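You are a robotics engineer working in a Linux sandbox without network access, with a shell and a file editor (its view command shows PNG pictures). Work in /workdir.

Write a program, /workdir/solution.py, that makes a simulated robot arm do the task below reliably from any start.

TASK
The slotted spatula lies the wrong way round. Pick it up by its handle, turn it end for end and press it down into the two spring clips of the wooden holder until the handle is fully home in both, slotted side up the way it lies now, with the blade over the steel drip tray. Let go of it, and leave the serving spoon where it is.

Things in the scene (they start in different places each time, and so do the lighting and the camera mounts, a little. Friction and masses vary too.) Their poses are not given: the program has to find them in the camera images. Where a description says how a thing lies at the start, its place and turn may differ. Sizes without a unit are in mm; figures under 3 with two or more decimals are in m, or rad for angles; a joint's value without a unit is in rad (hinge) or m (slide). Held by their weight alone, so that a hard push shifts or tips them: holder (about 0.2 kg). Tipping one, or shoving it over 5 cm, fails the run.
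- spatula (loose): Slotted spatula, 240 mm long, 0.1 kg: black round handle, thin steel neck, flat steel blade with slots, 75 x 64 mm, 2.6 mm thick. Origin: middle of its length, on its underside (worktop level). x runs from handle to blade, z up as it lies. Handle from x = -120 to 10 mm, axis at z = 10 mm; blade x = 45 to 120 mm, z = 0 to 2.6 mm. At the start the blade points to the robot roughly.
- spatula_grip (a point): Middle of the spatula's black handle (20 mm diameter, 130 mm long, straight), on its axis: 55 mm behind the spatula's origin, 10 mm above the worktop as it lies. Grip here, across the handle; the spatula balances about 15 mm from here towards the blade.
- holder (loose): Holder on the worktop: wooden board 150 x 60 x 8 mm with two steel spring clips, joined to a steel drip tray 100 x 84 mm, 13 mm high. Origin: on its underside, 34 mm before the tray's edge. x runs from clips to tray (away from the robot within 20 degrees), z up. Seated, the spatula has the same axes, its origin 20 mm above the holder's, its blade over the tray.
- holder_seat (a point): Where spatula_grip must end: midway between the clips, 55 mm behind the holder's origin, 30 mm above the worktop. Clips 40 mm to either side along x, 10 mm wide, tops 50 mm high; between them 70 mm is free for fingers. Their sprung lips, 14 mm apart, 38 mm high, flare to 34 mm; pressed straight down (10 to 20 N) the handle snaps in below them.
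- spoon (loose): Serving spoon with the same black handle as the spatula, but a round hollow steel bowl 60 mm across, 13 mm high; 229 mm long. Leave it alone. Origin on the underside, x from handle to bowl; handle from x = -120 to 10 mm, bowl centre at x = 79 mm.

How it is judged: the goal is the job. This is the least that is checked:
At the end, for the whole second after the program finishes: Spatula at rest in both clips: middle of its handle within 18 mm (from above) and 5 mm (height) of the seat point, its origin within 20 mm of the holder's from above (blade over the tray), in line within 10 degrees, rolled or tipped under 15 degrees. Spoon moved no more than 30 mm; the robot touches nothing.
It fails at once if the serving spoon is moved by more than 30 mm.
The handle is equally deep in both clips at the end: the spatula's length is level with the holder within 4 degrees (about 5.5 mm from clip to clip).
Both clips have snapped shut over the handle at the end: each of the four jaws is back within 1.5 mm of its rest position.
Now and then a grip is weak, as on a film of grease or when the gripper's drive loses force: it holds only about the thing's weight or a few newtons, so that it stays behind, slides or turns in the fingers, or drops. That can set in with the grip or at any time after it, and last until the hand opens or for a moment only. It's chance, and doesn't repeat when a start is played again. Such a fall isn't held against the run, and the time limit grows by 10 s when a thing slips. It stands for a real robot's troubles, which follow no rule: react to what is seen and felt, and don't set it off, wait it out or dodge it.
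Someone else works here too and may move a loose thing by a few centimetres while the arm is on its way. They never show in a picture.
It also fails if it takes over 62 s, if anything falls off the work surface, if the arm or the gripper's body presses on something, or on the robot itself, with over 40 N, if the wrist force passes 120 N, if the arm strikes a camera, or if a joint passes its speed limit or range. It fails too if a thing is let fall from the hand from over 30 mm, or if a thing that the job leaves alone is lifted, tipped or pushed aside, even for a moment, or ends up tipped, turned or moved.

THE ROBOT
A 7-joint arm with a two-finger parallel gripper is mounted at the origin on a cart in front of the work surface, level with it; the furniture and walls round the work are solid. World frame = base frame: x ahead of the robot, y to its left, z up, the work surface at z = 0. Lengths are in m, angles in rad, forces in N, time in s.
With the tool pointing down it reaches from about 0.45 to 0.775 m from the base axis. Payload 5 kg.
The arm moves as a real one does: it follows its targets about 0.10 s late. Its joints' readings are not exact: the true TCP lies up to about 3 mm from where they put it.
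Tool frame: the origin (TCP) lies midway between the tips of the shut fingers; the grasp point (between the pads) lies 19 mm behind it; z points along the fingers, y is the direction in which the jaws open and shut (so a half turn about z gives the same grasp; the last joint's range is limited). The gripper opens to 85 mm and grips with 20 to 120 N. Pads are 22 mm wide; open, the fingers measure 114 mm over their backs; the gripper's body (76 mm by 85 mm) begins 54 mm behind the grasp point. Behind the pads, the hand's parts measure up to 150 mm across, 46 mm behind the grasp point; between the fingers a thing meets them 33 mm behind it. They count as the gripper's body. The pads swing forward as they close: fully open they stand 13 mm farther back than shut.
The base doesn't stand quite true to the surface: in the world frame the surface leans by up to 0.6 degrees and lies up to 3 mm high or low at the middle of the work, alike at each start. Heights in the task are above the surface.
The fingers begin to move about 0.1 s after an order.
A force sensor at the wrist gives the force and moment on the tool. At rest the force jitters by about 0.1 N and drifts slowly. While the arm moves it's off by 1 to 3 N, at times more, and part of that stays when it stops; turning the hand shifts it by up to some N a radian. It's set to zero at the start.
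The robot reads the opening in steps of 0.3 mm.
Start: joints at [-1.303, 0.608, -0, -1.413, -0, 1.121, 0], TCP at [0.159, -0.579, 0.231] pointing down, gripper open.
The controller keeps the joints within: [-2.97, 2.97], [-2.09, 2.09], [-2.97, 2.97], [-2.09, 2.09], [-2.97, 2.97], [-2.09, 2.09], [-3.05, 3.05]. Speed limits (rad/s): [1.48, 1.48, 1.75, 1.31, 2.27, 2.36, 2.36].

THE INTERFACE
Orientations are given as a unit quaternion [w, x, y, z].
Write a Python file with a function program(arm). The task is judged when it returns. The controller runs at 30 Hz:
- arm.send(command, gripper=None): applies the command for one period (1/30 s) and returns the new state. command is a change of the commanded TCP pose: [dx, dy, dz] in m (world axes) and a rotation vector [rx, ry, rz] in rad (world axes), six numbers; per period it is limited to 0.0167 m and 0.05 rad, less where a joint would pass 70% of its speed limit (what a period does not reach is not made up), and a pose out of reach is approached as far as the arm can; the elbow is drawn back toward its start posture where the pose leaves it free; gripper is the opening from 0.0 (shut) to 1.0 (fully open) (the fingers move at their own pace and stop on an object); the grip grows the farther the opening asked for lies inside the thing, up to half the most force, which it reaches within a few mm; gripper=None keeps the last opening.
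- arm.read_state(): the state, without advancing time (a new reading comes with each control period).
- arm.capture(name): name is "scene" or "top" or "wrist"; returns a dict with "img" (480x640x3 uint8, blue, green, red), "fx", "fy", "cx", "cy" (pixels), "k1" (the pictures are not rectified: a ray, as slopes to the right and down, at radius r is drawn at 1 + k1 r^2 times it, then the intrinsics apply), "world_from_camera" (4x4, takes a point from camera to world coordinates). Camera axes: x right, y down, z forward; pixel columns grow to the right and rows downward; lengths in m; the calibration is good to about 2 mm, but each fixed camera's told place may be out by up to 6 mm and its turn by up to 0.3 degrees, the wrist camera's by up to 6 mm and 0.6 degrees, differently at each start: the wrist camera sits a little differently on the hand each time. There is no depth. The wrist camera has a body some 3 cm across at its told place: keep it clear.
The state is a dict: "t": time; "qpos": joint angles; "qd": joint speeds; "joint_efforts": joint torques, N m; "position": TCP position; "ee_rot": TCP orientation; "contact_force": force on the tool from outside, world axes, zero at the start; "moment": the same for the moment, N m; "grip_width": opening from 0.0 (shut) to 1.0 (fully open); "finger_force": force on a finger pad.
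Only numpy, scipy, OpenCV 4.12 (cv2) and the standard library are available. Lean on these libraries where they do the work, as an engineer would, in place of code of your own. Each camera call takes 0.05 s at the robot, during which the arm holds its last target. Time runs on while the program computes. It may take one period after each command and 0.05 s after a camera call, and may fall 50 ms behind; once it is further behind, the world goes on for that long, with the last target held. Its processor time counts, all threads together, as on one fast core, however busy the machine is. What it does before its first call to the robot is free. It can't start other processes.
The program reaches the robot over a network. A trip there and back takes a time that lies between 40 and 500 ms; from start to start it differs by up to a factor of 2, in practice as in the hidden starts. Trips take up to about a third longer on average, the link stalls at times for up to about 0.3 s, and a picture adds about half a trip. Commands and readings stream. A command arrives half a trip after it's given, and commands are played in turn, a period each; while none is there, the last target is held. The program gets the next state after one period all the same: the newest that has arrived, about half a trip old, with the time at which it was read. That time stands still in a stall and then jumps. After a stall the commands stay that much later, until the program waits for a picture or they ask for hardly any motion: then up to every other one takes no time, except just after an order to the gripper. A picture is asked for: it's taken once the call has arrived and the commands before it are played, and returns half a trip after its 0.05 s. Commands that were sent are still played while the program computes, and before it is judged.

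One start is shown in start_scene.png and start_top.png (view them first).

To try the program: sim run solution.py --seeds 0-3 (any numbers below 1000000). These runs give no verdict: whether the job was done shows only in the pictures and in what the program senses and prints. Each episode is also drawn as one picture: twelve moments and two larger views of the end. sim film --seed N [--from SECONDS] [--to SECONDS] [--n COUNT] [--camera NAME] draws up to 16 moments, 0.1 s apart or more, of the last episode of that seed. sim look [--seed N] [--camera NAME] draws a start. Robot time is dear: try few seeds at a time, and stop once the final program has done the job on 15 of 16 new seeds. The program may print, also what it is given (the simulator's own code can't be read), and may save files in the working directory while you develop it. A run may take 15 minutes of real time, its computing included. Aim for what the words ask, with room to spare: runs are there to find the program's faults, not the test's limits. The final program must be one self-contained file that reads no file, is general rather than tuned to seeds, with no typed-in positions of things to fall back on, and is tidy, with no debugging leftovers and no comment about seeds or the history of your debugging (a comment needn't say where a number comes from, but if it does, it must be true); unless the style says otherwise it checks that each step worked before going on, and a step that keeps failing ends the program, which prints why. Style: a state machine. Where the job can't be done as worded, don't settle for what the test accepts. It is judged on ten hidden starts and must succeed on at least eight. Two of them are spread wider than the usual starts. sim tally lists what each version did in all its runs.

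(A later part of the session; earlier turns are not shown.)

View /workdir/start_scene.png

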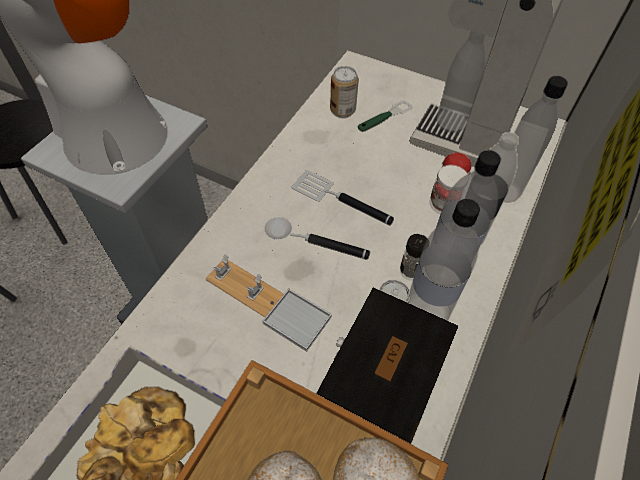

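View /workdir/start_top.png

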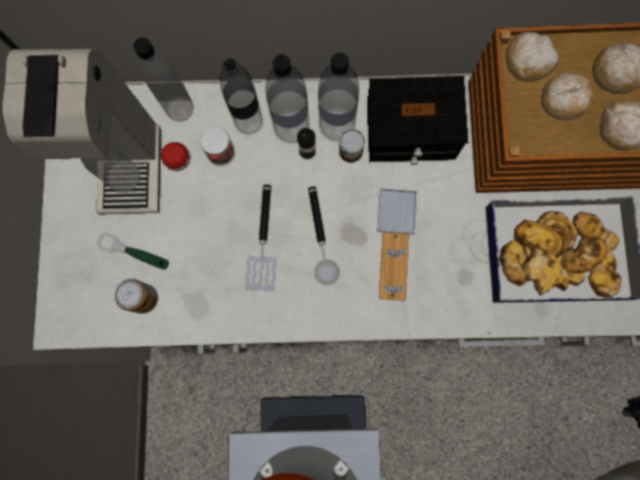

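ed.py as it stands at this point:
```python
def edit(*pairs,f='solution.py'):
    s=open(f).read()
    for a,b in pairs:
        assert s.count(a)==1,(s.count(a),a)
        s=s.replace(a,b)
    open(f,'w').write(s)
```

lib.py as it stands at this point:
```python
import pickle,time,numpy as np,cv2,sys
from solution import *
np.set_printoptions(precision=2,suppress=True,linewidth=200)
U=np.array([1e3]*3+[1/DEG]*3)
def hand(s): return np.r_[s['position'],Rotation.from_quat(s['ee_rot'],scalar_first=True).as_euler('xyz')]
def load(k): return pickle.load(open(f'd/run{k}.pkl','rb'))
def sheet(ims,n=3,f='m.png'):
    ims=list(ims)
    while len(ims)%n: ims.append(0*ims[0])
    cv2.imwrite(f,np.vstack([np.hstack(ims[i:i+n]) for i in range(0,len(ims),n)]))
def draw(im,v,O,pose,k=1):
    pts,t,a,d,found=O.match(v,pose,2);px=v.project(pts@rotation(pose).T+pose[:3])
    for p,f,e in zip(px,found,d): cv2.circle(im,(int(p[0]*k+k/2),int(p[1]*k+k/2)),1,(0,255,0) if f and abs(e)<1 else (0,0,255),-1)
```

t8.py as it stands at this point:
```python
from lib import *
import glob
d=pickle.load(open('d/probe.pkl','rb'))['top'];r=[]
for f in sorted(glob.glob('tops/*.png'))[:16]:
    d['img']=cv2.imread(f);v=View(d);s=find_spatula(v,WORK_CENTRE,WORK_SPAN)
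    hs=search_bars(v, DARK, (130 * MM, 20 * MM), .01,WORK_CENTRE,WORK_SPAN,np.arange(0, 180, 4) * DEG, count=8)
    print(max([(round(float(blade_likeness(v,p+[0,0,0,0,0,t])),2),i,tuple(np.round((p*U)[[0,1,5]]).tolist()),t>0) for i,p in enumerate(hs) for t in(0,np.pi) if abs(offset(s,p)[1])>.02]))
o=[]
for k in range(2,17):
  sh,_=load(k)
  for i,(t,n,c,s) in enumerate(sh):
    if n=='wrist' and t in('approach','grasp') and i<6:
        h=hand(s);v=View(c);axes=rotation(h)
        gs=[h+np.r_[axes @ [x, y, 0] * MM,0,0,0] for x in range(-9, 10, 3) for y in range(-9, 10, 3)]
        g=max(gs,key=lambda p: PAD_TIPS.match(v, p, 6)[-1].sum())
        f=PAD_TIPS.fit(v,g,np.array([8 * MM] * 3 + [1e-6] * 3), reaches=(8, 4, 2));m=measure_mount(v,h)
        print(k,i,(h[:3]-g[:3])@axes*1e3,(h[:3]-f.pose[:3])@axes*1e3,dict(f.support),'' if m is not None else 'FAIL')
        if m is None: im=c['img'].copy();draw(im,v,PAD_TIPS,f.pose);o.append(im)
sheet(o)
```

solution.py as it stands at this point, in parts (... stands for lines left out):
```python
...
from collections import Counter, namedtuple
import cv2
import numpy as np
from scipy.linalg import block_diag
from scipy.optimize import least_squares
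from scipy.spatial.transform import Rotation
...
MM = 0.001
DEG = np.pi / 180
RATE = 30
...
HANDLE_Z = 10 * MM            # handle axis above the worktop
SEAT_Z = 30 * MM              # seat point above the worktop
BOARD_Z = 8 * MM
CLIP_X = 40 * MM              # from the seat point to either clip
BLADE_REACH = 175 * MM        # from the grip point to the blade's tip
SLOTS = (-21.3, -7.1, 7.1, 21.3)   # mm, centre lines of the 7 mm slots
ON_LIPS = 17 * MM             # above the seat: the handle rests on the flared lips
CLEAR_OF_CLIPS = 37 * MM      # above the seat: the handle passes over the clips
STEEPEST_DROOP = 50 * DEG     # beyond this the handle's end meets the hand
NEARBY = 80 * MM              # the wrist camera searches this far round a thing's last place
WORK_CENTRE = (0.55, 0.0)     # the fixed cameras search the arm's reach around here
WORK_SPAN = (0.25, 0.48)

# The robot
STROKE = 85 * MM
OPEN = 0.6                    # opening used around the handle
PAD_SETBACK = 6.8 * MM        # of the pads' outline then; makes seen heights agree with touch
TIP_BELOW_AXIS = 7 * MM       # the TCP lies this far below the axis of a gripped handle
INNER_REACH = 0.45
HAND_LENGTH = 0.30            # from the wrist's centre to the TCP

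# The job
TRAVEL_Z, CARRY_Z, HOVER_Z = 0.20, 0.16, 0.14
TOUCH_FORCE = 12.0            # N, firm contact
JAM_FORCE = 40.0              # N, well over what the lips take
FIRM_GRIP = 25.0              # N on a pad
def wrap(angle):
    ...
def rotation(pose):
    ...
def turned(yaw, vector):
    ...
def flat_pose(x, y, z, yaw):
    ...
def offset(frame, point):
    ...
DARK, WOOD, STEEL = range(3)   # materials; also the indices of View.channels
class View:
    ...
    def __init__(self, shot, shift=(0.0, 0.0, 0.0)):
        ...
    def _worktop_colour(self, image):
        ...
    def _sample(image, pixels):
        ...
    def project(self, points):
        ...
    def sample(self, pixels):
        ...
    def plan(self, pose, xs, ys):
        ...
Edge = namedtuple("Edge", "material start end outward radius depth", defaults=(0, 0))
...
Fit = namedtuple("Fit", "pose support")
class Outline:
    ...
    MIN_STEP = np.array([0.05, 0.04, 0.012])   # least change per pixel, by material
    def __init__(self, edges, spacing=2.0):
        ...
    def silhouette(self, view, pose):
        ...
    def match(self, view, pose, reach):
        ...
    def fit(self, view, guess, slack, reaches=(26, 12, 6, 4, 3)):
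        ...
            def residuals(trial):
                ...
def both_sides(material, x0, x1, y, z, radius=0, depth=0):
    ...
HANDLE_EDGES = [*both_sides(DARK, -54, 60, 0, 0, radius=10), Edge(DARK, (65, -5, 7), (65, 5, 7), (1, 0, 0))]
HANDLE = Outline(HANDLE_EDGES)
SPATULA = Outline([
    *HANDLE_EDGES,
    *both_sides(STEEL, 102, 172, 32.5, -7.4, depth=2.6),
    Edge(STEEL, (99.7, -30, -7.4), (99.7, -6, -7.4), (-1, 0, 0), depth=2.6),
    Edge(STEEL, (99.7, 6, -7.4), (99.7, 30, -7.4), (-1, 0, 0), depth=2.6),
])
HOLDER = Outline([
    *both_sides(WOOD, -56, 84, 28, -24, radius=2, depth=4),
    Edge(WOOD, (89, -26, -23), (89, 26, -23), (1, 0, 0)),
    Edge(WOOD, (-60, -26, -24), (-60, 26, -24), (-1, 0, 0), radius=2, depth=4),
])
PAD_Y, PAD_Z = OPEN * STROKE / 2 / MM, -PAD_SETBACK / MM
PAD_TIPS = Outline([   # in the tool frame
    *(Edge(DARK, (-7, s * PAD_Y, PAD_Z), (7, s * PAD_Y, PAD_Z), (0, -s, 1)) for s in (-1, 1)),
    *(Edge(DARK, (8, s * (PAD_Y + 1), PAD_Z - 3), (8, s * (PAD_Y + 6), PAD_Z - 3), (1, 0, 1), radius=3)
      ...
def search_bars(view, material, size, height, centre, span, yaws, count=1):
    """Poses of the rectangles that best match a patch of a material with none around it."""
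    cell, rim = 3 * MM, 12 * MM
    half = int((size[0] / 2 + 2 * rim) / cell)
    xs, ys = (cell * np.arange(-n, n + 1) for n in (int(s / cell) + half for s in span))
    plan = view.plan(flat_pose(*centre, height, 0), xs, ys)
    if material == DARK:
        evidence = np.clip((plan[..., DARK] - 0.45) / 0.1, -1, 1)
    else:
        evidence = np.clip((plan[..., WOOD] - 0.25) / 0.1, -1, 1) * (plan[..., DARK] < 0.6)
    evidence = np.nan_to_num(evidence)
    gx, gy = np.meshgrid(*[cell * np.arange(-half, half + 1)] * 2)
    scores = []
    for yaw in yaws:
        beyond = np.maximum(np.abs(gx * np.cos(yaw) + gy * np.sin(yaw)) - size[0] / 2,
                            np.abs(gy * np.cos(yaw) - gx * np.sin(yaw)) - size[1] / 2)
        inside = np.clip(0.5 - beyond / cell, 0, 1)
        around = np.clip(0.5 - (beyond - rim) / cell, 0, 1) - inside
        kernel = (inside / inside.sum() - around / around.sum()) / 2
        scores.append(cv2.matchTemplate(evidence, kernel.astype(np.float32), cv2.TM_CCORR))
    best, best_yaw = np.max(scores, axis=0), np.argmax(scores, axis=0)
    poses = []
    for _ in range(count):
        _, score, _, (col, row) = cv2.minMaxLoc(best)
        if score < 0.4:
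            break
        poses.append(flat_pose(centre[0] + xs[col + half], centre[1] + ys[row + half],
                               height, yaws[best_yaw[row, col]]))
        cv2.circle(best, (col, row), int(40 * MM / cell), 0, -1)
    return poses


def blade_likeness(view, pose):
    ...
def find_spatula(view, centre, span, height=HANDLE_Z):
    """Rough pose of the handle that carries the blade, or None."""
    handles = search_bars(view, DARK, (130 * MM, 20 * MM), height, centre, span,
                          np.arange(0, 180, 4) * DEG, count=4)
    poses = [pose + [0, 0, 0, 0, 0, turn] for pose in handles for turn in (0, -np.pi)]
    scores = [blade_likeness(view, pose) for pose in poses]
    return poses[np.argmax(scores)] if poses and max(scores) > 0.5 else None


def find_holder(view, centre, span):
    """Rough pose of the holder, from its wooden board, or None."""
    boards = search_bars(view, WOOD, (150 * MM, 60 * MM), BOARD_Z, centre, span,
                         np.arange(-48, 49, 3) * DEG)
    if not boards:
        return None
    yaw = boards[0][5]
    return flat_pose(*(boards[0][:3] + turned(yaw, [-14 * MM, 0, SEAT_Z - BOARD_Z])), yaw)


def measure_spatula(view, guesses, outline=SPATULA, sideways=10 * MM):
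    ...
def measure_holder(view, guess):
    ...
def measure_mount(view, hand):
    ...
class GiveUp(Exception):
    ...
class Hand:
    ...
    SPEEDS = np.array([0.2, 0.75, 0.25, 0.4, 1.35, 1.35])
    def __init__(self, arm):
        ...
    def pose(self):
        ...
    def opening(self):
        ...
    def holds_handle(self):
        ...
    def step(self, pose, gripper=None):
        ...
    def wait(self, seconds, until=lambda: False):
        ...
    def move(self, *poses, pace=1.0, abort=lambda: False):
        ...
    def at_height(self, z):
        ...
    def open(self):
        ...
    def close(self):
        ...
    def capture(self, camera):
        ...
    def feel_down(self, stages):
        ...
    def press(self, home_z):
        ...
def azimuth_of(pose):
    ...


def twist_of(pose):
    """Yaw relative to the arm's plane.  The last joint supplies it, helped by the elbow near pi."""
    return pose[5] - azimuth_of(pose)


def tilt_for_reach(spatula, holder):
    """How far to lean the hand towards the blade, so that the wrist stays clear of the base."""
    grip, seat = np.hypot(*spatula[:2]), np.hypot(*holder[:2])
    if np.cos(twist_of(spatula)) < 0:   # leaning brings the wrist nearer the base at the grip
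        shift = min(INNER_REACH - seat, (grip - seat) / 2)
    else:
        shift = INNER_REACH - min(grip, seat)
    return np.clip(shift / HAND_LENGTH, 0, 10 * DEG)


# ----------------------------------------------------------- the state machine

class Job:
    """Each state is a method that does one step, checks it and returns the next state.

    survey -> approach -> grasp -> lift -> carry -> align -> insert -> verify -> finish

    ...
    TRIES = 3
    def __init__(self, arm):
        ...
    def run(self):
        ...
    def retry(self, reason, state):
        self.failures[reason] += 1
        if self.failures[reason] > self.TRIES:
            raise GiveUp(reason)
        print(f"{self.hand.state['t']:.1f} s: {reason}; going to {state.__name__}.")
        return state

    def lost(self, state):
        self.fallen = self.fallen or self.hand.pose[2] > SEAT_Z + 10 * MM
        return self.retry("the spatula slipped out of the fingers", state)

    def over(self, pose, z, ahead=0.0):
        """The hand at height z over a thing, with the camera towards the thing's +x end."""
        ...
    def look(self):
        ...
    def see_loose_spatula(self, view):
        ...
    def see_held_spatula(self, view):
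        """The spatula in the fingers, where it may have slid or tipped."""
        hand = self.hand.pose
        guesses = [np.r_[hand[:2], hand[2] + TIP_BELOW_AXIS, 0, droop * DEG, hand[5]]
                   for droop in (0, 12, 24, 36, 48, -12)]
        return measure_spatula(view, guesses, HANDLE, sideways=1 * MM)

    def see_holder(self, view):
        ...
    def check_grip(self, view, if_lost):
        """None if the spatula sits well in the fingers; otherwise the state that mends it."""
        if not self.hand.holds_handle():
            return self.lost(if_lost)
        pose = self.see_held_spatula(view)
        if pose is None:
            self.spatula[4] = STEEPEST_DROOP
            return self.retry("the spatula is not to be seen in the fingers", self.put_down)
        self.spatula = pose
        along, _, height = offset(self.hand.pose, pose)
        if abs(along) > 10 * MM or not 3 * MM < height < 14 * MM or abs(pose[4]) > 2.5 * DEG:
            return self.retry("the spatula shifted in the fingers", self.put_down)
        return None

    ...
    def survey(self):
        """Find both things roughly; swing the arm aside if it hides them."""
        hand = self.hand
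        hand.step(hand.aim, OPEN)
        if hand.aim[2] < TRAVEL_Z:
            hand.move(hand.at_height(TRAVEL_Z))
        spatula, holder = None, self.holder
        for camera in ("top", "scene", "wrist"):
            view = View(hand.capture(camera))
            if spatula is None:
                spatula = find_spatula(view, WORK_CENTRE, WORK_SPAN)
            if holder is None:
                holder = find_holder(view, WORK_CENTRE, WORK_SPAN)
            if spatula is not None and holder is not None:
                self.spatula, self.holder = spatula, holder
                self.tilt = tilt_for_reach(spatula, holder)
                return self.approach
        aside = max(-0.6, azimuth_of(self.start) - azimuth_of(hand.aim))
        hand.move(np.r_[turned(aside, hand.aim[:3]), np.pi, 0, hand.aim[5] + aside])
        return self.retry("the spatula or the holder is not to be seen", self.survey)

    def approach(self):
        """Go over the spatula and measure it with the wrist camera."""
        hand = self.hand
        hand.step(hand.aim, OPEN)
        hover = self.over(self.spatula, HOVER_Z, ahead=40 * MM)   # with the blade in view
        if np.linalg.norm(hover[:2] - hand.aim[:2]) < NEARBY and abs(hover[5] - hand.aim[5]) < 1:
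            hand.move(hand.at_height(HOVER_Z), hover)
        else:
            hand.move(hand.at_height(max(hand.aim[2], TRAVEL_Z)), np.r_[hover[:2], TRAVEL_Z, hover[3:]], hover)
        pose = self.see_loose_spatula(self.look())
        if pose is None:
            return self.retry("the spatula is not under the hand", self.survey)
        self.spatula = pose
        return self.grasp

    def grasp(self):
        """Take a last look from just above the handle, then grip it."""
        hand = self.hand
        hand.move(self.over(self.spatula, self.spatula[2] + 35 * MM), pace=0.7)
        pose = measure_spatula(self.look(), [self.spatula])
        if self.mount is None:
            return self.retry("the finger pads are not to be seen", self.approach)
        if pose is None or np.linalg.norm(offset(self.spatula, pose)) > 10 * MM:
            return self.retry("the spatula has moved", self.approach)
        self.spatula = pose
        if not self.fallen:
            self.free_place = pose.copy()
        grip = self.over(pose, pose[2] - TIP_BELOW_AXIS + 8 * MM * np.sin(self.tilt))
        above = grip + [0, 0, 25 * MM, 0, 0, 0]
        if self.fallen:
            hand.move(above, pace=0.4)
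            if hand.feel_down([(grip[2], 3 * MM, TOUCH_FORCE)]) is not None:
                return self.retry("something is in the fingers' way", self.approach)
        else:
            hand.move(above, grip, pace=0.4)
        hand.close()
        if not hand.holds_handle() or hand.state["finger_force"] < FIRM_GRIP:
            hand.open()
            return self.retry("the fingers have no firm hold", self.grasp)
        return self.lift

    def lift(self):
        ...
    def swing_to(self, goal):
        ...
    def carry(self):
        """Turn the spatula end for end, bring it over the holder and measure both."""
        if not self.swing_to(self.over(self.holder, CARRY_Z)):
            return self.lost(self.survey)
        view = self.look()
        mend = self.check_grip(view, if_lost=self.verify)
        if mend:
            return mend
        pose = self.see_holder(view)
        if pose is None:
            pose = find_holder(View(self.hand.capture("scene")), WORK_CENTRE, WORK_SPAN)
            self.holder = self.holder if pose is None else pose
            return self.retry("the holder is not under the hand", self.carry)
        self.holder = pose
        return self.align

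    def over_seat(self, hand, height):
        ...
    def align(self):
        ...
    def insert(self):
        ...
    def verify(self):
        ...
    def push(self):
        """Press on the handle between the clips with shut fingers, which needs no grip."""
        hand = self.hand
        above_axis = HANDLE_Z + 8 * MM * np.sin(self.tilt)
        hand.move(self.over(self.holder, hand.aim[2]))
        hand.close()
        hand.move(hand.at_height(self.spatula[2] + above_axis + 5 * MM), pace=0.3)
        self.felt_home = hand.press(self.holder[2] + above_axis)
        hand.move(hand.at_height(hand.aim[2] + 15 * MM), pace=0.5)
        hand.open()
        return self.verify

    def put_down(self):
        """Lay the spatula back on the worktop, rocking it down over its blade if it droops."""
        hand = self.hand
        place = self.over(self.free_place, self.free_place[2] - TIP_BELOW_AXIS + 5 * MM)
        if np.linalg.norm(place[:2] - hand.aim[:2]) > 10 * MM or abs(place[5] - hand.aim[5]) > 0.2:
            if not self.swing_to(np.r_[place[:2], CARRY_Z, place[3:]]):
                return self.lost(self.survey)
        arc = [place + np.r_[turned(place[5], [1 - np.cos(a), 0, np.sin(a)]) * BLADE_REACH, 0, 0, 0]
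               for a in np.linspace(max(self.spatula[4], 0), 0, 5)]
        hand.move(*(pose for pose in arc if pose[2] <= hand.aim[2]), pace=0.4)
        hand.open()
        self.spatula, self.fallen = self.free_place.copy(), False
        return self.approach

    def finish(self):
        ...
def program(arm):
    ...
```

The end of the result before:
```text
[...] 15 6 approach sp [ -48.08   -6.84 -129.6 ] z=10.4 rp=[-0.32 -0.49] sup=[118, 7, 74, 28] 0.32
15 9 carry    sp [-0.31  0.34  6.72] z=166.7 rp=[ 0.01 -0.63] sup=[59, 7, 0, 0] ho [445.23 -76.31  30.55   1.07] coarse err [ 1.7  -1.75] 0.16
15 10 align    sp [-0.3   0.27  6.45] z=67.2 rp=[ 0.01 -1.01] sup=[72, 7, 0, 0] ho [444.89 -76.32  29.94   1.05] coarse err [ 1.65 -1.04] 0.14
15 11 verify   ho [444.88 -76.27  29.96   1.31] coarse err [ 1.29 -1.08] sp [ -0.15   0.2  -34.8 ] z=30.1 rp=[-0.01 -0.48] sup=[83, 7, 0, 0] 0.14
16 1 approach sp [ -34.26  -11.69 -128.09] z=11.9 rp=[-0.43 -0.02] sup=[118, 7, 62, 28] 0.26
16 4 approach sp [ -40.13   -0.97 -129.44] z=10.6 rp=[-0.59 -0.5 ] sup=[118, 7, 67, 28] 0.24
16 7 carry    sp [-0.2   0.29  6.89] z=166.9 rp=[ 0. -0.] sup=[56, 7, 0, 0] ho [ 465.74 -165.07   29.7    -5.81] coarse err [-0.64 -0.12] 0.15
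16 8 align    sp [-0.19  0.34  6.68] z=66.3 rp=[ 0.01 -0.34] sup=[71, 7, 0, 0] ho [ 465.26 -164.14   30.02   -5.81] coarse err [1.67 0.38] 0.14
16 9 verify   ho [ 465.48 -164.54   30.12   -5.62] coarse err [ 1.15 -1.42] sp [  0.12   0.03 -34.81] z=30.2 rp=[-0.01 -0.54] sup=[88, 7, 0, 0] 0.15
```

```bash
cd /workdir; python3 - <<'E'
from ed import edit
edit(
('''"""Poses of the rectangles that best match a patch of a material with none around it."""''','''"""(score, pose) of the rectangles that best match a patch of a material with none around it."""'''),
('''    poses = []
    for _ in range(count):''','''    bars = []
    for _ in range(count):'''),
('''        poses.append(flat_pose(centre[0] + xs[col + half], centre[1] + ys[row + half],
                               height, yaws[best_yaw[row, col]]))
''','''        bars.append((score, flat_pose(centre[0] + xs[col + half], centre[1] + ys[row + half],
                                      height, yaws[best_yaw[row, col]])))
'''),
("0, -1)\n    return poses","0, -1)\n    return bars"),
('''    poses = [pose + [0, 0, 0, 0, 0, turn] for pose in handles for turn in (0, -np.pi)]
    scores = [blade_likeness(view, pose) for pose in poses]
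    return poses[np.argmax(scores)] if poses and max(scores) > 0.5 else None
''','''    best, highest = None, 0.45
    for handle_score, handle in handles:
        for pose in (handle, handle - [0, 0, 0, 0, 0, np.pi]):
            score = handle_score * blade_likeness(view, pose)
            if score > highest:
                best, highest = pose, score
    return best
'''),
('''    yaw = boards[0][5]
    return flat_pose(*(boards[0][:3] + turned(yaw, [-14 * MM, 0, SEAT_Z - BOARD_Z])), yaw)
''','''    _, board = boards[0]
    return flat_pose(*(board[:3] + turned(board[5], [-14 * MM, 0, SEAT_Z - BOARD_Z])), board[5])
'''),
)
E
cat > t8.py <<'E'
from lib import *
import glob
d=pickle.load(open('d/probe.pkl','rb'))['top'];T=[];F=[];H=[]
def ev(v,c,sp):
    s=find_spatula(v,c,sp)
    hs=search_bars(v, DARK, (130 * MM, 20 * MM), .01,c,sp,np.arange(0, 180, 4) * DEG, count=6)
    sc=[(b*blade_likeness(v,p+[0,0,0,0,0,t]),s is None or abs(offset(s,p)[1])>.02) for b,p in hs for t in(0,np.pi)]
    return max([0]+[a for a,f in sc if not f]),max([0]+[a for a,f in sc if f])
r=[]
for f in sorted(glob.glob('tops/*.png')):
    d['img']=cv2.imread(f);v=View(d);r.append(ev(v,WORK_CENTRE,WORK_SPAN));H.append([b for b,_ in search_bars(v, WOOD, (150 * MM, 60 * MM), BOARD_Z, WORK_CENTRE,WORK_SPAN,np.arange(-48, 49, 3) * DEG,count=1)])
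r=np.array(r);print(np.sort(r[:,0]),np.sort(r[:,1]),np.sort(np.ravel(H)))
for k in range(2,17):
    print(k,[(n[0],*np.round(ev(View(c),*((WORK_CENTRE,WORK_SPAN) if t=='survey' else ((hand(s)[:3]-turned(hand(s)[5],[.03,0,0]))[:2],(.08,.08)))),2).tolist()) for t,n,c,s in load(k)[0] if t in('survey','approach')][:8])
E
python3 t8.py
```

```text
[0.66 0.68 0.68 0.69 0.69 0.69 0.71 0.71 0.71 0.71 0.71 0.71 0.72 0.72 0.72 0.73 0.73 0.73 0.73 0.74 0.74 0.74 0.75 0.75 0.75 0.75 0.75 0.76 0.76 0.76 0.76 0.76 0.77 0.77 0.78 0.78 0.78 0.78 0.8
 0.8 ] [0.12 0.14 0.15 0.17 0.18 0.23 0.26 0.26 0.28 0.28 0.3  0.3  0.3  0.31 0.32 0.33 0.33 0.33 0.34 0.35 0.35 0.35 0.35 0.36 0.36 0.36 0.37 0.37 0.37 0.38 0.38 0.39 0.4  0.4  0.44 0.5  0.5  0.5  0.51
 0.56] [0.77 0.78 0.78 0.79 0.79 0.79 0.79 0.8  0.8  0.8  0.8  0.8  0.81 0.81 0.81 0.81 0.81 0.81 0.81 0.81 0.82 0.82 0.82 0.82 0.82 0.82 0.82 0.82 0.82 0.82 0.82 0.82 0.83 0.83 0.83 0.83 0.84 0.84 0.84
 0.84]
2 [('s', 0.7599999904632568, 0.1899999976158142), ('w', 0.76, 0.0)]
3 [('s', 0.7699999809265137, 0.18000000715255737), ('w', 0.76, 0.0), ('s', 0.7699999809265137, 0.20999999344348907), ('w', 0.77, 0.0)]
4 [('s', 0.8199999928474426, 0.14000000059604645), ('w', 0.0, 0.17), ('s', 0.7400000095367432, 0.09000000357627869), ('t', 0.0, 0.26), ('s', 0.7900000214576721, 0.15000000596046448), ('w', 0.76, 0.0), ('s', 0.8100000023841858, 0.20999999344348907), ('t', 0.0, 0.15)]
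5 [('t', 0.7900000214576721, 0.5899999737739563), ('w', 0.67, 0.0), ('t', 0.0, 0.16), ('s', 0.8299999833106995, 0.15000000596046448), ('w', 0.76, 0.0), ('w', 0.78, 0.0), ('t', 0.0, 0.24), ('s', 0.7900000214576721, 0.15000000596046448)]
6 [('t', 0.7799999713897705, 0.10000000149011612), ('w', 0.75, 0.0), ('t', 0.0, 0.43), ('s', 0.7300000190734863, 0.27000001072883606), ('w', 0.78, 0.0)]
7 [('t', 0.75, 0.38999998569488525), ('w', 0.8, 0.0), ('w', 0.79, 0.0), ('t', 0.0, 0.39), ('s', 0.6899999976158142, 0.10000000149011612), ('w', 0.76, 0.0), ('t', 0.0, 0.39), ('s', 0.6899999976158142, 0.10000000149011612)]
8 [('t', 0.7900000214576721, 0.5899999737739563), ('w', 0.69, 0.0)]
9 [('t', 0.7799999713897705, 0.23000000417232513), ('w', 0.77, 0.0)]
10 [('t', 0.7799999713897705, 0.3700000047683716), ('w', 0.79, 0.0)]
11 [('t', 0.800000011920929, 0.25), ('w', 0.78, 0.0)]
12 [('t', 0.7200000286102295, 0.36000001430511475), ('w', 0.73, 0.0)]
13 [('t', 0.7900000214576721, 0.17000000178813934), ('w', 0.75, 0.0), ('w', 0.76, 0.0)]
14 [('t', 0.7699999809265137, 0.47999998927116394), ('w', 0.77, 0.0), ('w', 0.8, 0.0), ('w', 0.78, 0.0)]
15 [('t', 0.7799999713897705, 0.36000001430511475), ('w', 0.77, 0.0), ('t', 0.0, 0.36), ('s', 0.7799999713897705, 0.38999998569488525), ('w', 0.76, 0.0)]
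16 [('t', 0.7699999809265137, 0.49000000953674316), ('w', 0.78, 0.0), ('w', 0.78, 0.0)]
```

```bash
cd /workdir; sed -i 's/for camera in ("top", "scene", "wrist")/for camera in ("scene", "top", "wrist")/' solution.py
mkdir -p scenes; for s in $(seq 100 139); do f=$(sim look --seed $s --camera scene | cut -d' ' -f2); mv $f scenes/$s.png; done
cat > t10.py <<'E'
from lib import *
D=pickle.load(open('d/probe.pkl','rb'));o=[]
for k in range(100,140):
    d=D['scene'];d['img']=im=cv2.imread(f'scenes/{k}.png');v=View(d);s=find_spatula(v,WORK_CENTRE,WORK_SPAN);h=find_holder(v,WORK_CENTRE,WORK_SPAN);im=im.copy()
    for p,col in((s,(0,0,255)),(h,(255,0,0))):
        if p is None: print(k,'none',col);continue
        a=v.project(np.array([p[:3],p[:3]+turned(p[5],[.14,0,0])])).astype(int);cv2.arrowedLine(im,tuple(a[0]),tuple(a[1]),col,2)
    o.append(cv2.resize(im[110:410,100:480],None,fx=.66,fy=.66))
sheet(o,8)
E
python3 t10.py
(cat solution.py harness.txt x_c.txt; echo "TAG='carry';AT=30;DUR=20;LOOSE=.238") > dev.py; sim run dev.py --seeds 110 | cut -c1-230
```

View /workdir/m.png

```text
seed 110: stopped at 6.62 s: the arm or the gripper's body pressed on something with over 40 N (arm wrist2 on soda_maker_c1) (6.62 s, 0.66 s of it while the program computed)
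  peaks (forces smoothed over 0.04 s; joint_speed as a share of its limit): {'wrist_N': 2.83, 'joint_speed': 0.34}
  printed:
      0.5 survey   w=51.0 ff=0 sp=[ 631.  264.   10.    0.    0. -172.] q7=-0.00 ho=[ 476. -231.   30.    0.    0.    0.] tilt=0.0
      5.5 approach w=51.0 ff=0 sp=[ 628.8  267.5   11.2    0.3   -0.1 -171.2] q7=-2.63 mount=[ 3.8 -0.6  0.7]
    saved 17
seed 110 drawn, picture: /workdir/pics/film_18_110.png
1 run
```

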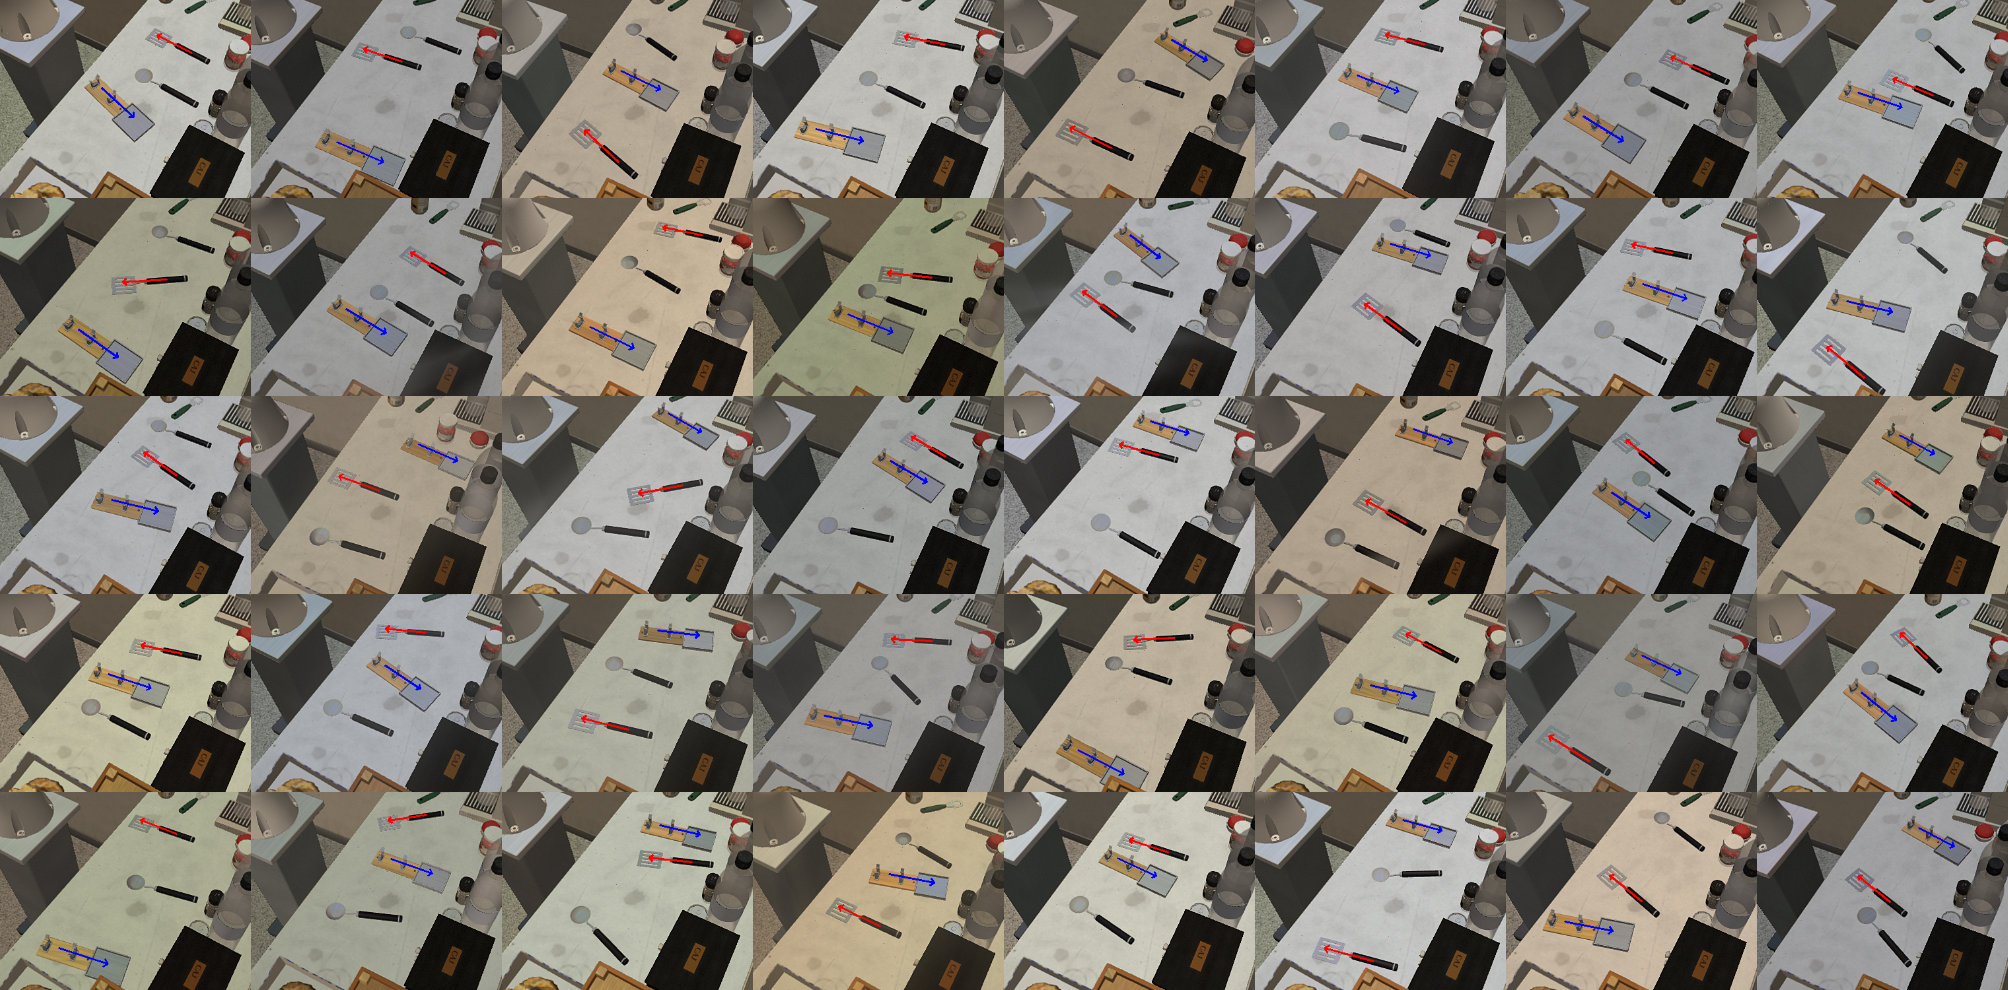

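View /workdir/pics/film_18_110.png

```bash
cd /workdir; cat > t11.py <<'E'
from lib import *
sh,log=load(17)
for t,c,s in log[-30::3]: print('%.2f'%s['t'],np.array(s['position'])*1e3,s['qpos'],s['joint_efforts'])
D=pickle.load(open('d/probe.pkl','rb'))
a=cv2.resize(D['top']['img'][0:240,0:240],None,fx=4,fy=4,interpolation=cv2.INTER_CUBIC);b=cv2.resize(D['scene']['img'][0:240,380:620],None,fx=4,fy=4,interpolation=cv2.INTER_CUBIC)
cv2.imwrite('m.png',np.hstack([a,b]))
E
python3 t11.py
```

View /workdir/m.png

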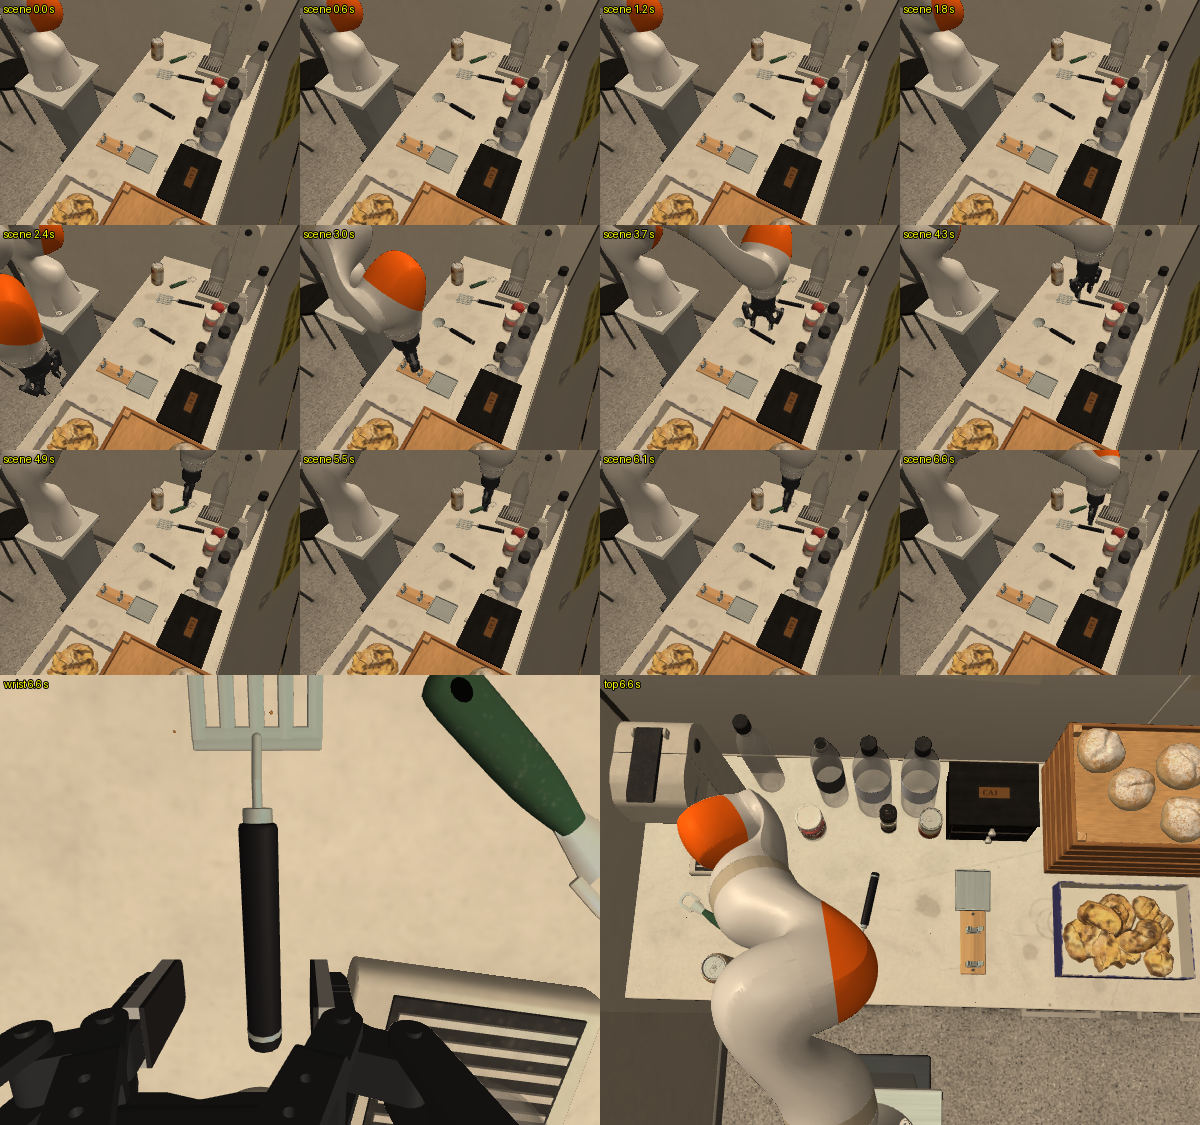

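```text
4.92 [591.8  257.71 166.93] [ 0.09  0.85  0.56 -1.3  -0.45  1.13 -2.59] [ -6.16 -67.68   7.06  22.94   0.01   0.16   0.42]
5.03 [591.29 258.39 150.72] [ 0.11  0.86  0.53 -1.3  -0.45  1.09 -2.59] [ -1.01 -73.91  10.48  24.02  -0.03   0.48  -0.05]
5.12 [591.2  258.37 142.05] [ 0.12  0.87  0.51 -1.31 -0.43  1.07 -2.6 ] [ -0.71 -74.87  10.33  23.84  -0.1    0.5   -0.1 ]
5.82 [591.39 258.44 140.  ] [ 0.15  0.86  0.45 -1.31 -0.39  1.06 -2.63] [  0.06 -66.18   7.83  21.49  -0.62   0.02   0.  ]
5.92 [591.39 258.44 140.  ] [ 0.15  0.86  0.45 -1.31 -0.39  1.06 -2.63] [  0.07 -66.18   7.83  21.49  -0.63   0.02  -0.01]
6.02 [591.62 258.45 139.58] [ 0.15  0.86  0.45 -1.31 -0.38  1.06 -2.63] [  5.04 -60.99   3.75  22.08   0.76  -0.27  -0.29]
6.12 [593.35 258.94 135.5 ] [ 0.16  0.86  0.43 -1.31 -0.38  1.05 -2.64] [  1.68 -56.71   5.99  22.41  -0.79  -0.25  -0.07]
6.22 [597.25 259.93 125.73] [ 0.17  0.88  0.41 -1.29 -0.37  1.04 -2.65] [  1.06 -56.89   6.21  22.94  -0.93  -0.23  -0.06]
6.32 [603.3  261.43 110.67] [ 0.19  0.91  0.39 -1.27 -0.36  1.02 -2.66] [  0.29 -63.98   6.73  22.27  -0.6   -0.03  -0.05]
6.42 [610.08 263.07  93.41] [ 0.2   0.95  0.37 -1.25 -0.35  1.01 -2.67] [  0.01 -67.95   6.74  22.02  -0.5    0.06  -0.03]
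```

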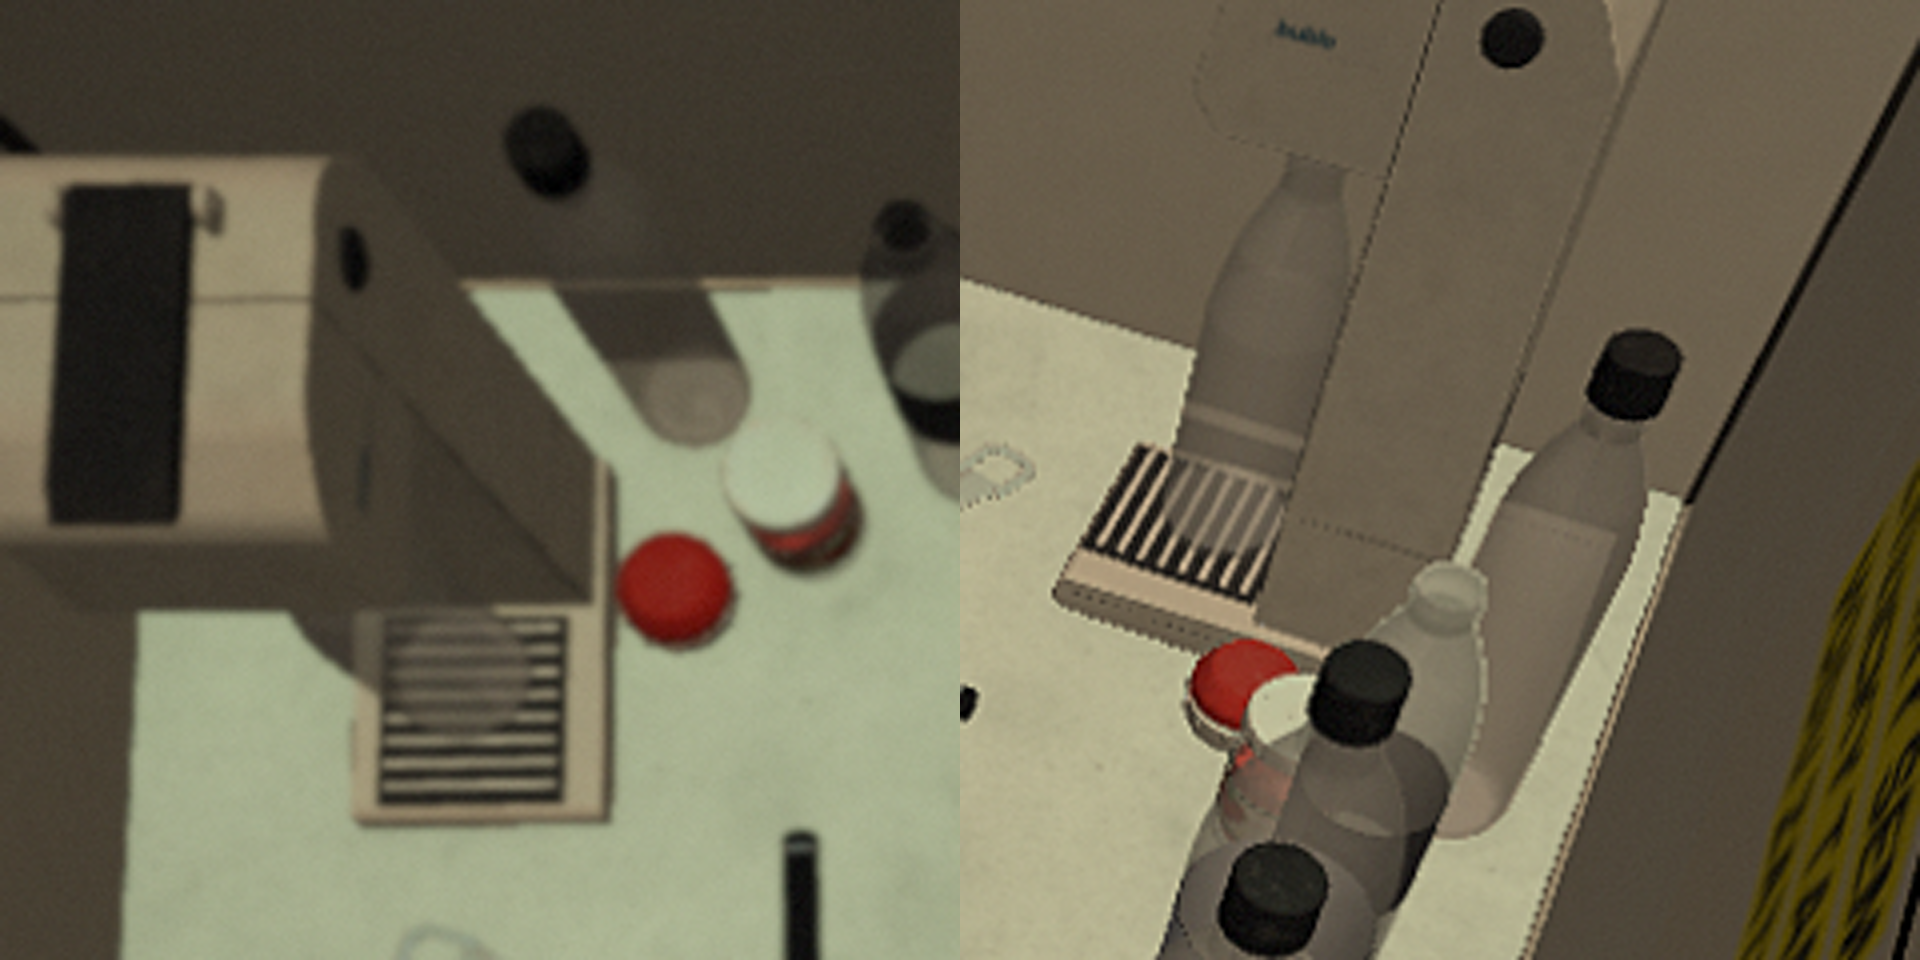

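```bash
cd /workdir; cat > t12.py <<'E'
from lib import *
D=pickle.load(open('d/probe.pkl','rb'))
def ray(c,uv):
    d=(np.array(uv,float)-[c['cx'],c['cy']])/c['fx'];s=d.copy()
    for _ in range(20): s=d/(1+c['k1']*(s@s))
    return c['world_from_camera'][:3,3],c['world_from_camera'][:3,:3]@np.r_[s,1]
o,r=ray(D['top'],(353/4,258/4));o2,r2=ray(D['scene'],(380+552/4,38/4))
t=np.linalg.lstsq(np.c_[r,-r2],o2-o,rcond=None)[0];P=o+r*t[0];print('knob',P*1e3,(o2+r2*t[1])*1e3)
for c,uv in(('top',(325/4,540/4)),('top',(360/4,608/4)),('top',(315/4,300/4)),('scene',(380+235/4,85/4)),('scene',(380+260/4,130/4))):
    o,r=ray(D[c],uv);print(c,(o+r*(P[1]-o[1])/r[1])*1e3)
E
python3 t12.py
```

```text
knob [776.51 326.26 392.1 ] [779.45 327.53 394.  ]
top [651.33 326.26 409.64]
top [635.74 326.26 371.74]
top [742.17 326.26 427.97]
scene [650.77 326.26 336.69]
scene [667.01 326.26 318.65]
```

```bash
cd /workdir; python3 - <<'E'
from ed import edit
s=open('solution.py').read()
a=s.index("def tilt_for_reach"); b=s.index("# ----------------------------------------------------------- the state machine")
s=s[:a]+'''def best_tilt(spatula, holder):
    """How far to lean the hand towards the blade, for the wrist to have room at both places.

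    The lean is fixed by the grip, so it has to suit the pick and the seat alike.
    """
    tilts = np.arange(-6, 12.1, 0.5) * DEG
    cost = (0.02 * tilts) ** 2
    for pose in (spatula, holder):
        wrist = pose[:2] + HAND_LENGTH * np.outer(np.sin(tilts), [np.cos(pose[5]), np.sin(pose[5])])
        to_corner = np.linalg.norm(np.maximum(TALL_CORNER - wrist, 0), axis=1)
        for intrusion in (INNER_REACH - np.linalg.norm(wrist, axis=1),
                          WRIST_ROOM - to_corner, wrist[:, 0] + WRIST_ROOM - TALL_BACK):
            cost += np.maximum(intrusion, 0) ** 2
    return tilts[np.argmin(cost)]


'''+s[b:]
open('solution.py','w').write(s)
edit(
("tilt_for_reach(spatula, holder)","best_tilt(spatula, holder)"),
("INNER_REACH = 0.45\n","INNER_REACH = 0.45            # least comfortable distance of the wrist from the base axis\nWRIST_ROOM = 0.125            # kept free round the wrist's centre\nPAD_CORNER = 8 * MM           # a leaning pad reaches lower by this times the lean\n"),
("# The robot\n","""# The workplace: fittings that stand as high as the wrist
TALL_CORNER = np.array([0.645, 0.335])   # the soda maker fills the space ahead and left of this
TALL_BACK = 0.79              # the row of bottles begins at this x

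# The robot
"""),
('''        self.spatula = pose
        return self.grasp
''','''        self.spatula = pose
        self.tilt = best_tilt(pose, self.holder)
        return self.grasp
'''),
("pose[2] - TIP_BELOW_AXIS + 8 * MM * np.sin(self.tilt))","pose[2] - self.grip_depth)"),
("above_axis = HANDLE_Z + 8 * MM * np.sin(self.tilt)","above_axis = HANDLE_Z + PAD_CORNER * abs(self.tilt)"),
("self.free_place[2] - TIP_BELOW_AXIS + 5 * MM","self.free_place[2] - self.grip_depth + 5 * MM"),
("hand[2] + TIP_BELOW_AXIS","hand[2] + self.grip_depth"),
("not 3 * MM < height < 14 * MM","not -3.5 * MM < height - self.grip_depth < 7 * MM"),
('''    def lost(self''','''    @property
    def grip_depth(self):
        return TIP_BELOW_AXIS - PAD_CORNER * abs(self.tilt)

    def lost(self'''),
("self.swing_to(self.over(self.holder, CARRY_Z))","self.swing_to(self.over(self.holder, CARRY_Z, ahead=0.1 * self.tilt))"),
)
E
(cat solution.py harness.txt x_c.txt; echo "TAG='carry';AT=30;DUR=20;LOOSE=.238") > dev.py; sim run dev.py --seeds 110 | cut -c1-230; cat solution.py harness.txt > dev.py;  sim run dev.py --seeds 117-119 | cut -c1-230
```

```text
seed 110: ran (36.43 s, 2.12 s of it while the program computed)
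  peaks (forces smoothed over 0.04 s; joint_speed as a share of its limit): {'wrist_N': 33.15, 'joint_speed': 0.56}
  printed:
      0.5 survey   w=51.0 ff=0 sp=[ 631.  264.   10.    0.    0. -172.] q7=-0.00 ho=[ 476. -231.   30.    0.    0.    0.] tilt=12.0
      5.8 approach w=51.0 ff=0 sp=[ 628.2  267.5   11.     0.1   -0.3 -171.2] q7=-2.49 mount=[ 3.8 -0.5  0.7]
      9.2 grasp    w=17.4 ff=59 sp=[ 628.3  266.7   11.2    0.1   -0.4 -171.3] q7=-2.65
     10.3 lift     w=17.4 ff=59 inhand=[-0.5  0.4  5. ] [ 0. -0. -0.]
    12.4 s: the spatula slipped out of the fingers; going to survey.
     12.4 carry    w=8.3 ff=0 inhand=[ 217.  -150.2 -124.2] [ 0.  -0.  83.6] ho=[ 476. -231.   30.    0.]
     13.5 survey   w=51.0 ff=0 sp=[571.  66.  10.   0.   0. 144.] q7=-1.33 ho=[ 476. -231.   30.    0.    0.    0.] tilt=0.0
     15.7 approach w=51.0 ff=0 sp=[569.6  68.7   9.9   0.1  -0.4 145.9] q7=-2.34 mount=[ 3.8 -0.5  0.7]
     22.0 grasp    w=17.6 ff=59 sp=[569.1  68.5  10.3  -0.3  -0.5 145.8] q7=-2.42
     23.1 lift     w=17.6 ff=59 inhand=[-0.4  0.4  6.6] [ 0.  -0.3 -0. ]
     26.4 carry    w=17.6 ff=59 inhand=[-0.5  0.4  6.8] [ 0.   0.1 -0. ] ho=[ 475.5 -226.    29.2    0.3]
     28.0 align    w=17.6 ff=59 inhand=[-0.5  0.4  6.9] [ 0.  -0.1 -0.1] ho=[ 475.1 -225.9   29.4    0.3] rel=[ 0.4 -0.1 36.9] [ 0.  -0.1 -0.1]
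       press True end above -0.1 24.0:-0 19.8:0 19.0:1 19.0:0 18.0:1 16.3:2 16.0:6 14.8:10 13.5:11 13.0:11 11.7:10 10.7:9 10.0:8 8.6:5 7.7:4 6.7:2 5.4:-1 4.4:-2 3.4:-2 2.1:-1 1.5:-1 1.4:-1 0.9:-2 0.4:-1 0.3:-1 -0.1:14
     32.7 insert   w=50.7 ff=0
     34.0 verify   w=51.0 ff=0 ho=[ 475.3 -225.8   29.6    0.6] rel=[ 0.  -0.2  0.7] [-0.   0.4 -0. ]
    The spatula is home in both clips.
     34.7 finish   w=51.0 ff=0
    saved 18
seed 110 drawn, picture: /workdir/pics/film_19_110.png
1 run
seed 117: ran (26.12 s, 1.53 s of it while the program computed)
  peaks (forces smoothed over 0.04 s; joint_speed as a share of its limit): {'wrist_N': 28.52, 'joint_speed': 0.56}; upsets: ['spatula was moved 29 mm at 3.2 s']
  printed:
      0.7 survey   w=51.0 ff=0 sp=[ 529.  -57.   10.    0.    0. -180.] q7=-0.00 ho=[575.  156.7  30.    0.    0.   -3. ] tilt=0.0
    4.6 s: the spatula is not under the hand; going to survey.
      4.6 approach w=51.0 ff=0 sp=[ 529.  -57.   10.    0.    0. -180.] q7=2.94
      6.1 survey   w=51.0 ff=0 sp=[ 541.  -30.   10.    0.    0. -180.] q7=2.95 ho=[575.  156.7  30.    0.    0.   -3. ] tilt=0.0
      7.6 approach w=51.0 ff=0 sp=[ 550.4  -28.     9.9   -0.6   -0.5 -178.5] q7=2.98 mount=[-1.7 -0.7 -7.8]
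     10.9 grasp    w=17.6 ff=59 sp=[ 549.6  -28.9    9.8   -0.8   -0.3 -178.5] q7=2.94
     12.1 lift     w=17.6 ff=59 inhand=[-0.1  0.4  6.8] [ 0.   0.2 -0. ]
     15.8 carry    w=17.6 ff=59 inhand=[-0.3  0.3  7.2] [0.  0.7 0.1] ho=[585.  163.1  30.5  -4.6]
     17.5 align    w=17.6 ff=59 inhand=[-0.2  0.3  7. ] [ 0.   0.1 -0. ] ho=[584.7 163.1  30.8  -4.5] rel=[ 0.3  0.2 36.5] [ 0.   0.1 -0.2]
       press True end above -0.3 27.7:0 21.4:-0 19.1:-0 19.0:-0 18.8:0 17.2:-0 16.1:4 15.8:7 14.3:10 13.5:11 12.9:11 11.5:10 10.8:10 10.0:8 8.6:6 7.8:5 6.9:3 5.5:0 4.6:-1 3.6:-2 2.3:-1 1.5:-1 1.4:-1 1.1:-1 0.5:-1 0.3:-1 -0.1:1 -0.
     22.4 insert   w=50.5 ff=0
     23.7 verify   w=51.0 ff=0 ho=[584.8 162.7  30.4  -4.4] rel=[0.1 0.2 0.4] [ 0.  -0.2 -0. ]
    The spatula is home in both clips.
     24.4 finish   w=51.0 ff=0
    saved 21
seed 118: ran (22.11 s, 1.22 s of it while the program computed)
  peaks (forces smoothed over 0.04 s; joint_speed as a share of its limit): {'wrist_N': 29.68, 'joint_speed': 0.56}; upsets: ['spatula was moved 15 mm at 3.1 s']
  printed:
      0.7 survey   w=51.0 ff=0 sp=[ 652.   12.   10.    0.    0. -140.] q7=-0.00 ho=[476.2 257.2  30.    0.    0.   -9. ] tilt=0.0
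      4.1 approach w=51.0 ff=0 sp=[ 644.1   23.7   10.5    0.1    0.3 -138.5] q7=2.38 mount=[-0.3  1.3 -4.2]
      7.6 grasp    w=17.6 ff=59 sp=[ 643.1   22.6   10.4   -0.3    0.3 -138.6] q7=2.44
      8.8 lift     w=17.6 ff=59 inhand=[0.1 0.5 6.8] [ 0.   1.  -0.2]
     11.9 carry    w=17.6 ff=59 inhand=[0.1 0.4 7. ] [ 0.   1.1 -0.1] ho=[481.8 270.1  29.8  -9.9]
     13.5 align    w=17.6 ff=59 inhand=[0.2 0.5 6.9] [ 0.   0.7 -0.2] ho=[482.3 269.6  30.   -9.9] rel=[-0.6  0.4 36.7] [ 0.   0.7 -0.1]
       press True end above -0.1 27.9:0 21.6:0 19.2:-0 19.0:0 18.8:0 17.2:1 16.1:6 15.7:8 14.2:10 13.4:11 12.7:11 11.3:9 10.5:8 9.7:7 8.3:5 7.5:4 6.5:2 5.2:-0 4.3:-2 3.2:-1 2.0:-1 1.5:-1 1.4:-1 0.9:-1 0.4:-1 0.3:-0 -0.1:12
     18.3 insert   w=50.5 ff=0
     19.6 verify   w=51.0 ff=0 ho=[482.5 269.6  29.8  -9.9] rel=[-0.4 -0.1  0.8] [0.  0.4 0.1]
    The spatula is home in both clips.
     20.4 finish   w=51.0 ff=0
    saved 19
seed 119: ran (22.75 s, 1.32 s of it while the program computed)
  peaks (forces smoothed over 0.04 s; joint_speed as a share of its limit): {'wrist_N': 34.61, 'joint_speed': 0.53}; upsets: ['spatula was moved 27 mm at 4.5 s']
  printed:
      0.7 survey   w=51.0 ff=0 sp=[664. 168.  10.   0.   0. 168.] q7=0.00 ho=[506.3  56.9  30.    0.    0.  -12. ] tilt=0.0
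      5.3 approach w=51.0 ff=0 sp=[645.5 160.6  11.1  -0.4  -0.2 167.1] q7=-2.43 mount=[ 6.2 -1.9  0.4]
      8.7 grasp    w=17.6 ff=59 sp=[644.1 160.1  11.5  -0.9   0.3 167.1] q7=-2.57
      9.8 lift     w=17.6 ff=59 inhand=[0.2 0.4 6.4] [ 0.   0.6 -0.1]
     13.5 carry    w=17.6 ff=59 inhand=[0.1 0.3 6.7] [ 0.   0.8 -0.2] ho=[513.1  58.3  30.6 -12.4]
     15.0 align    w=17.6 ff=59 inhand=[0.1 0.3 6.7] [ 0.   0.7 -0.2] ho=[513.7  58.6  30.1 -12.3] rel=[-0.5 -0.5 37.5] [ 0.   0.7 -0.1]
       press True end above -0.0 22.0:-0 19.5:0 19.0:0 19.0:0 18.5:0 17.2:1 16.2:5 15.7:9 14.6:10 13.6:10 13.0:11 12.0:10 11.0:9 10.3:8 9.3:6 8.3:4 7.4:3 6.5:2 5.4:-1 4.5:-2 3.6:-1 2.6:-1 1.7:-1 1.4:-1 1.3:-1 0.7:-1 0.4:-1 0.3:-0 
     19.1 insert   w=50.5 ff=0
     20.3 verify   w=51.0 ff=0 ho=[513.6  58.5  30.6 -12.3] rel=[-0.  -0.   0.2] [-0.   0.4  0. ]
    The spatula is home in both clips.
     21.1 finish   w=51.0 ff=0
    saved 20
seed 117 drawn, picture: /workdir/pics/film_22_117.png
seed 118 drawn, picture: /workdir/pics/film_22_118.png
seed 119 drawn, picture: /workdir/pics/film_22_119.png
3 run
```

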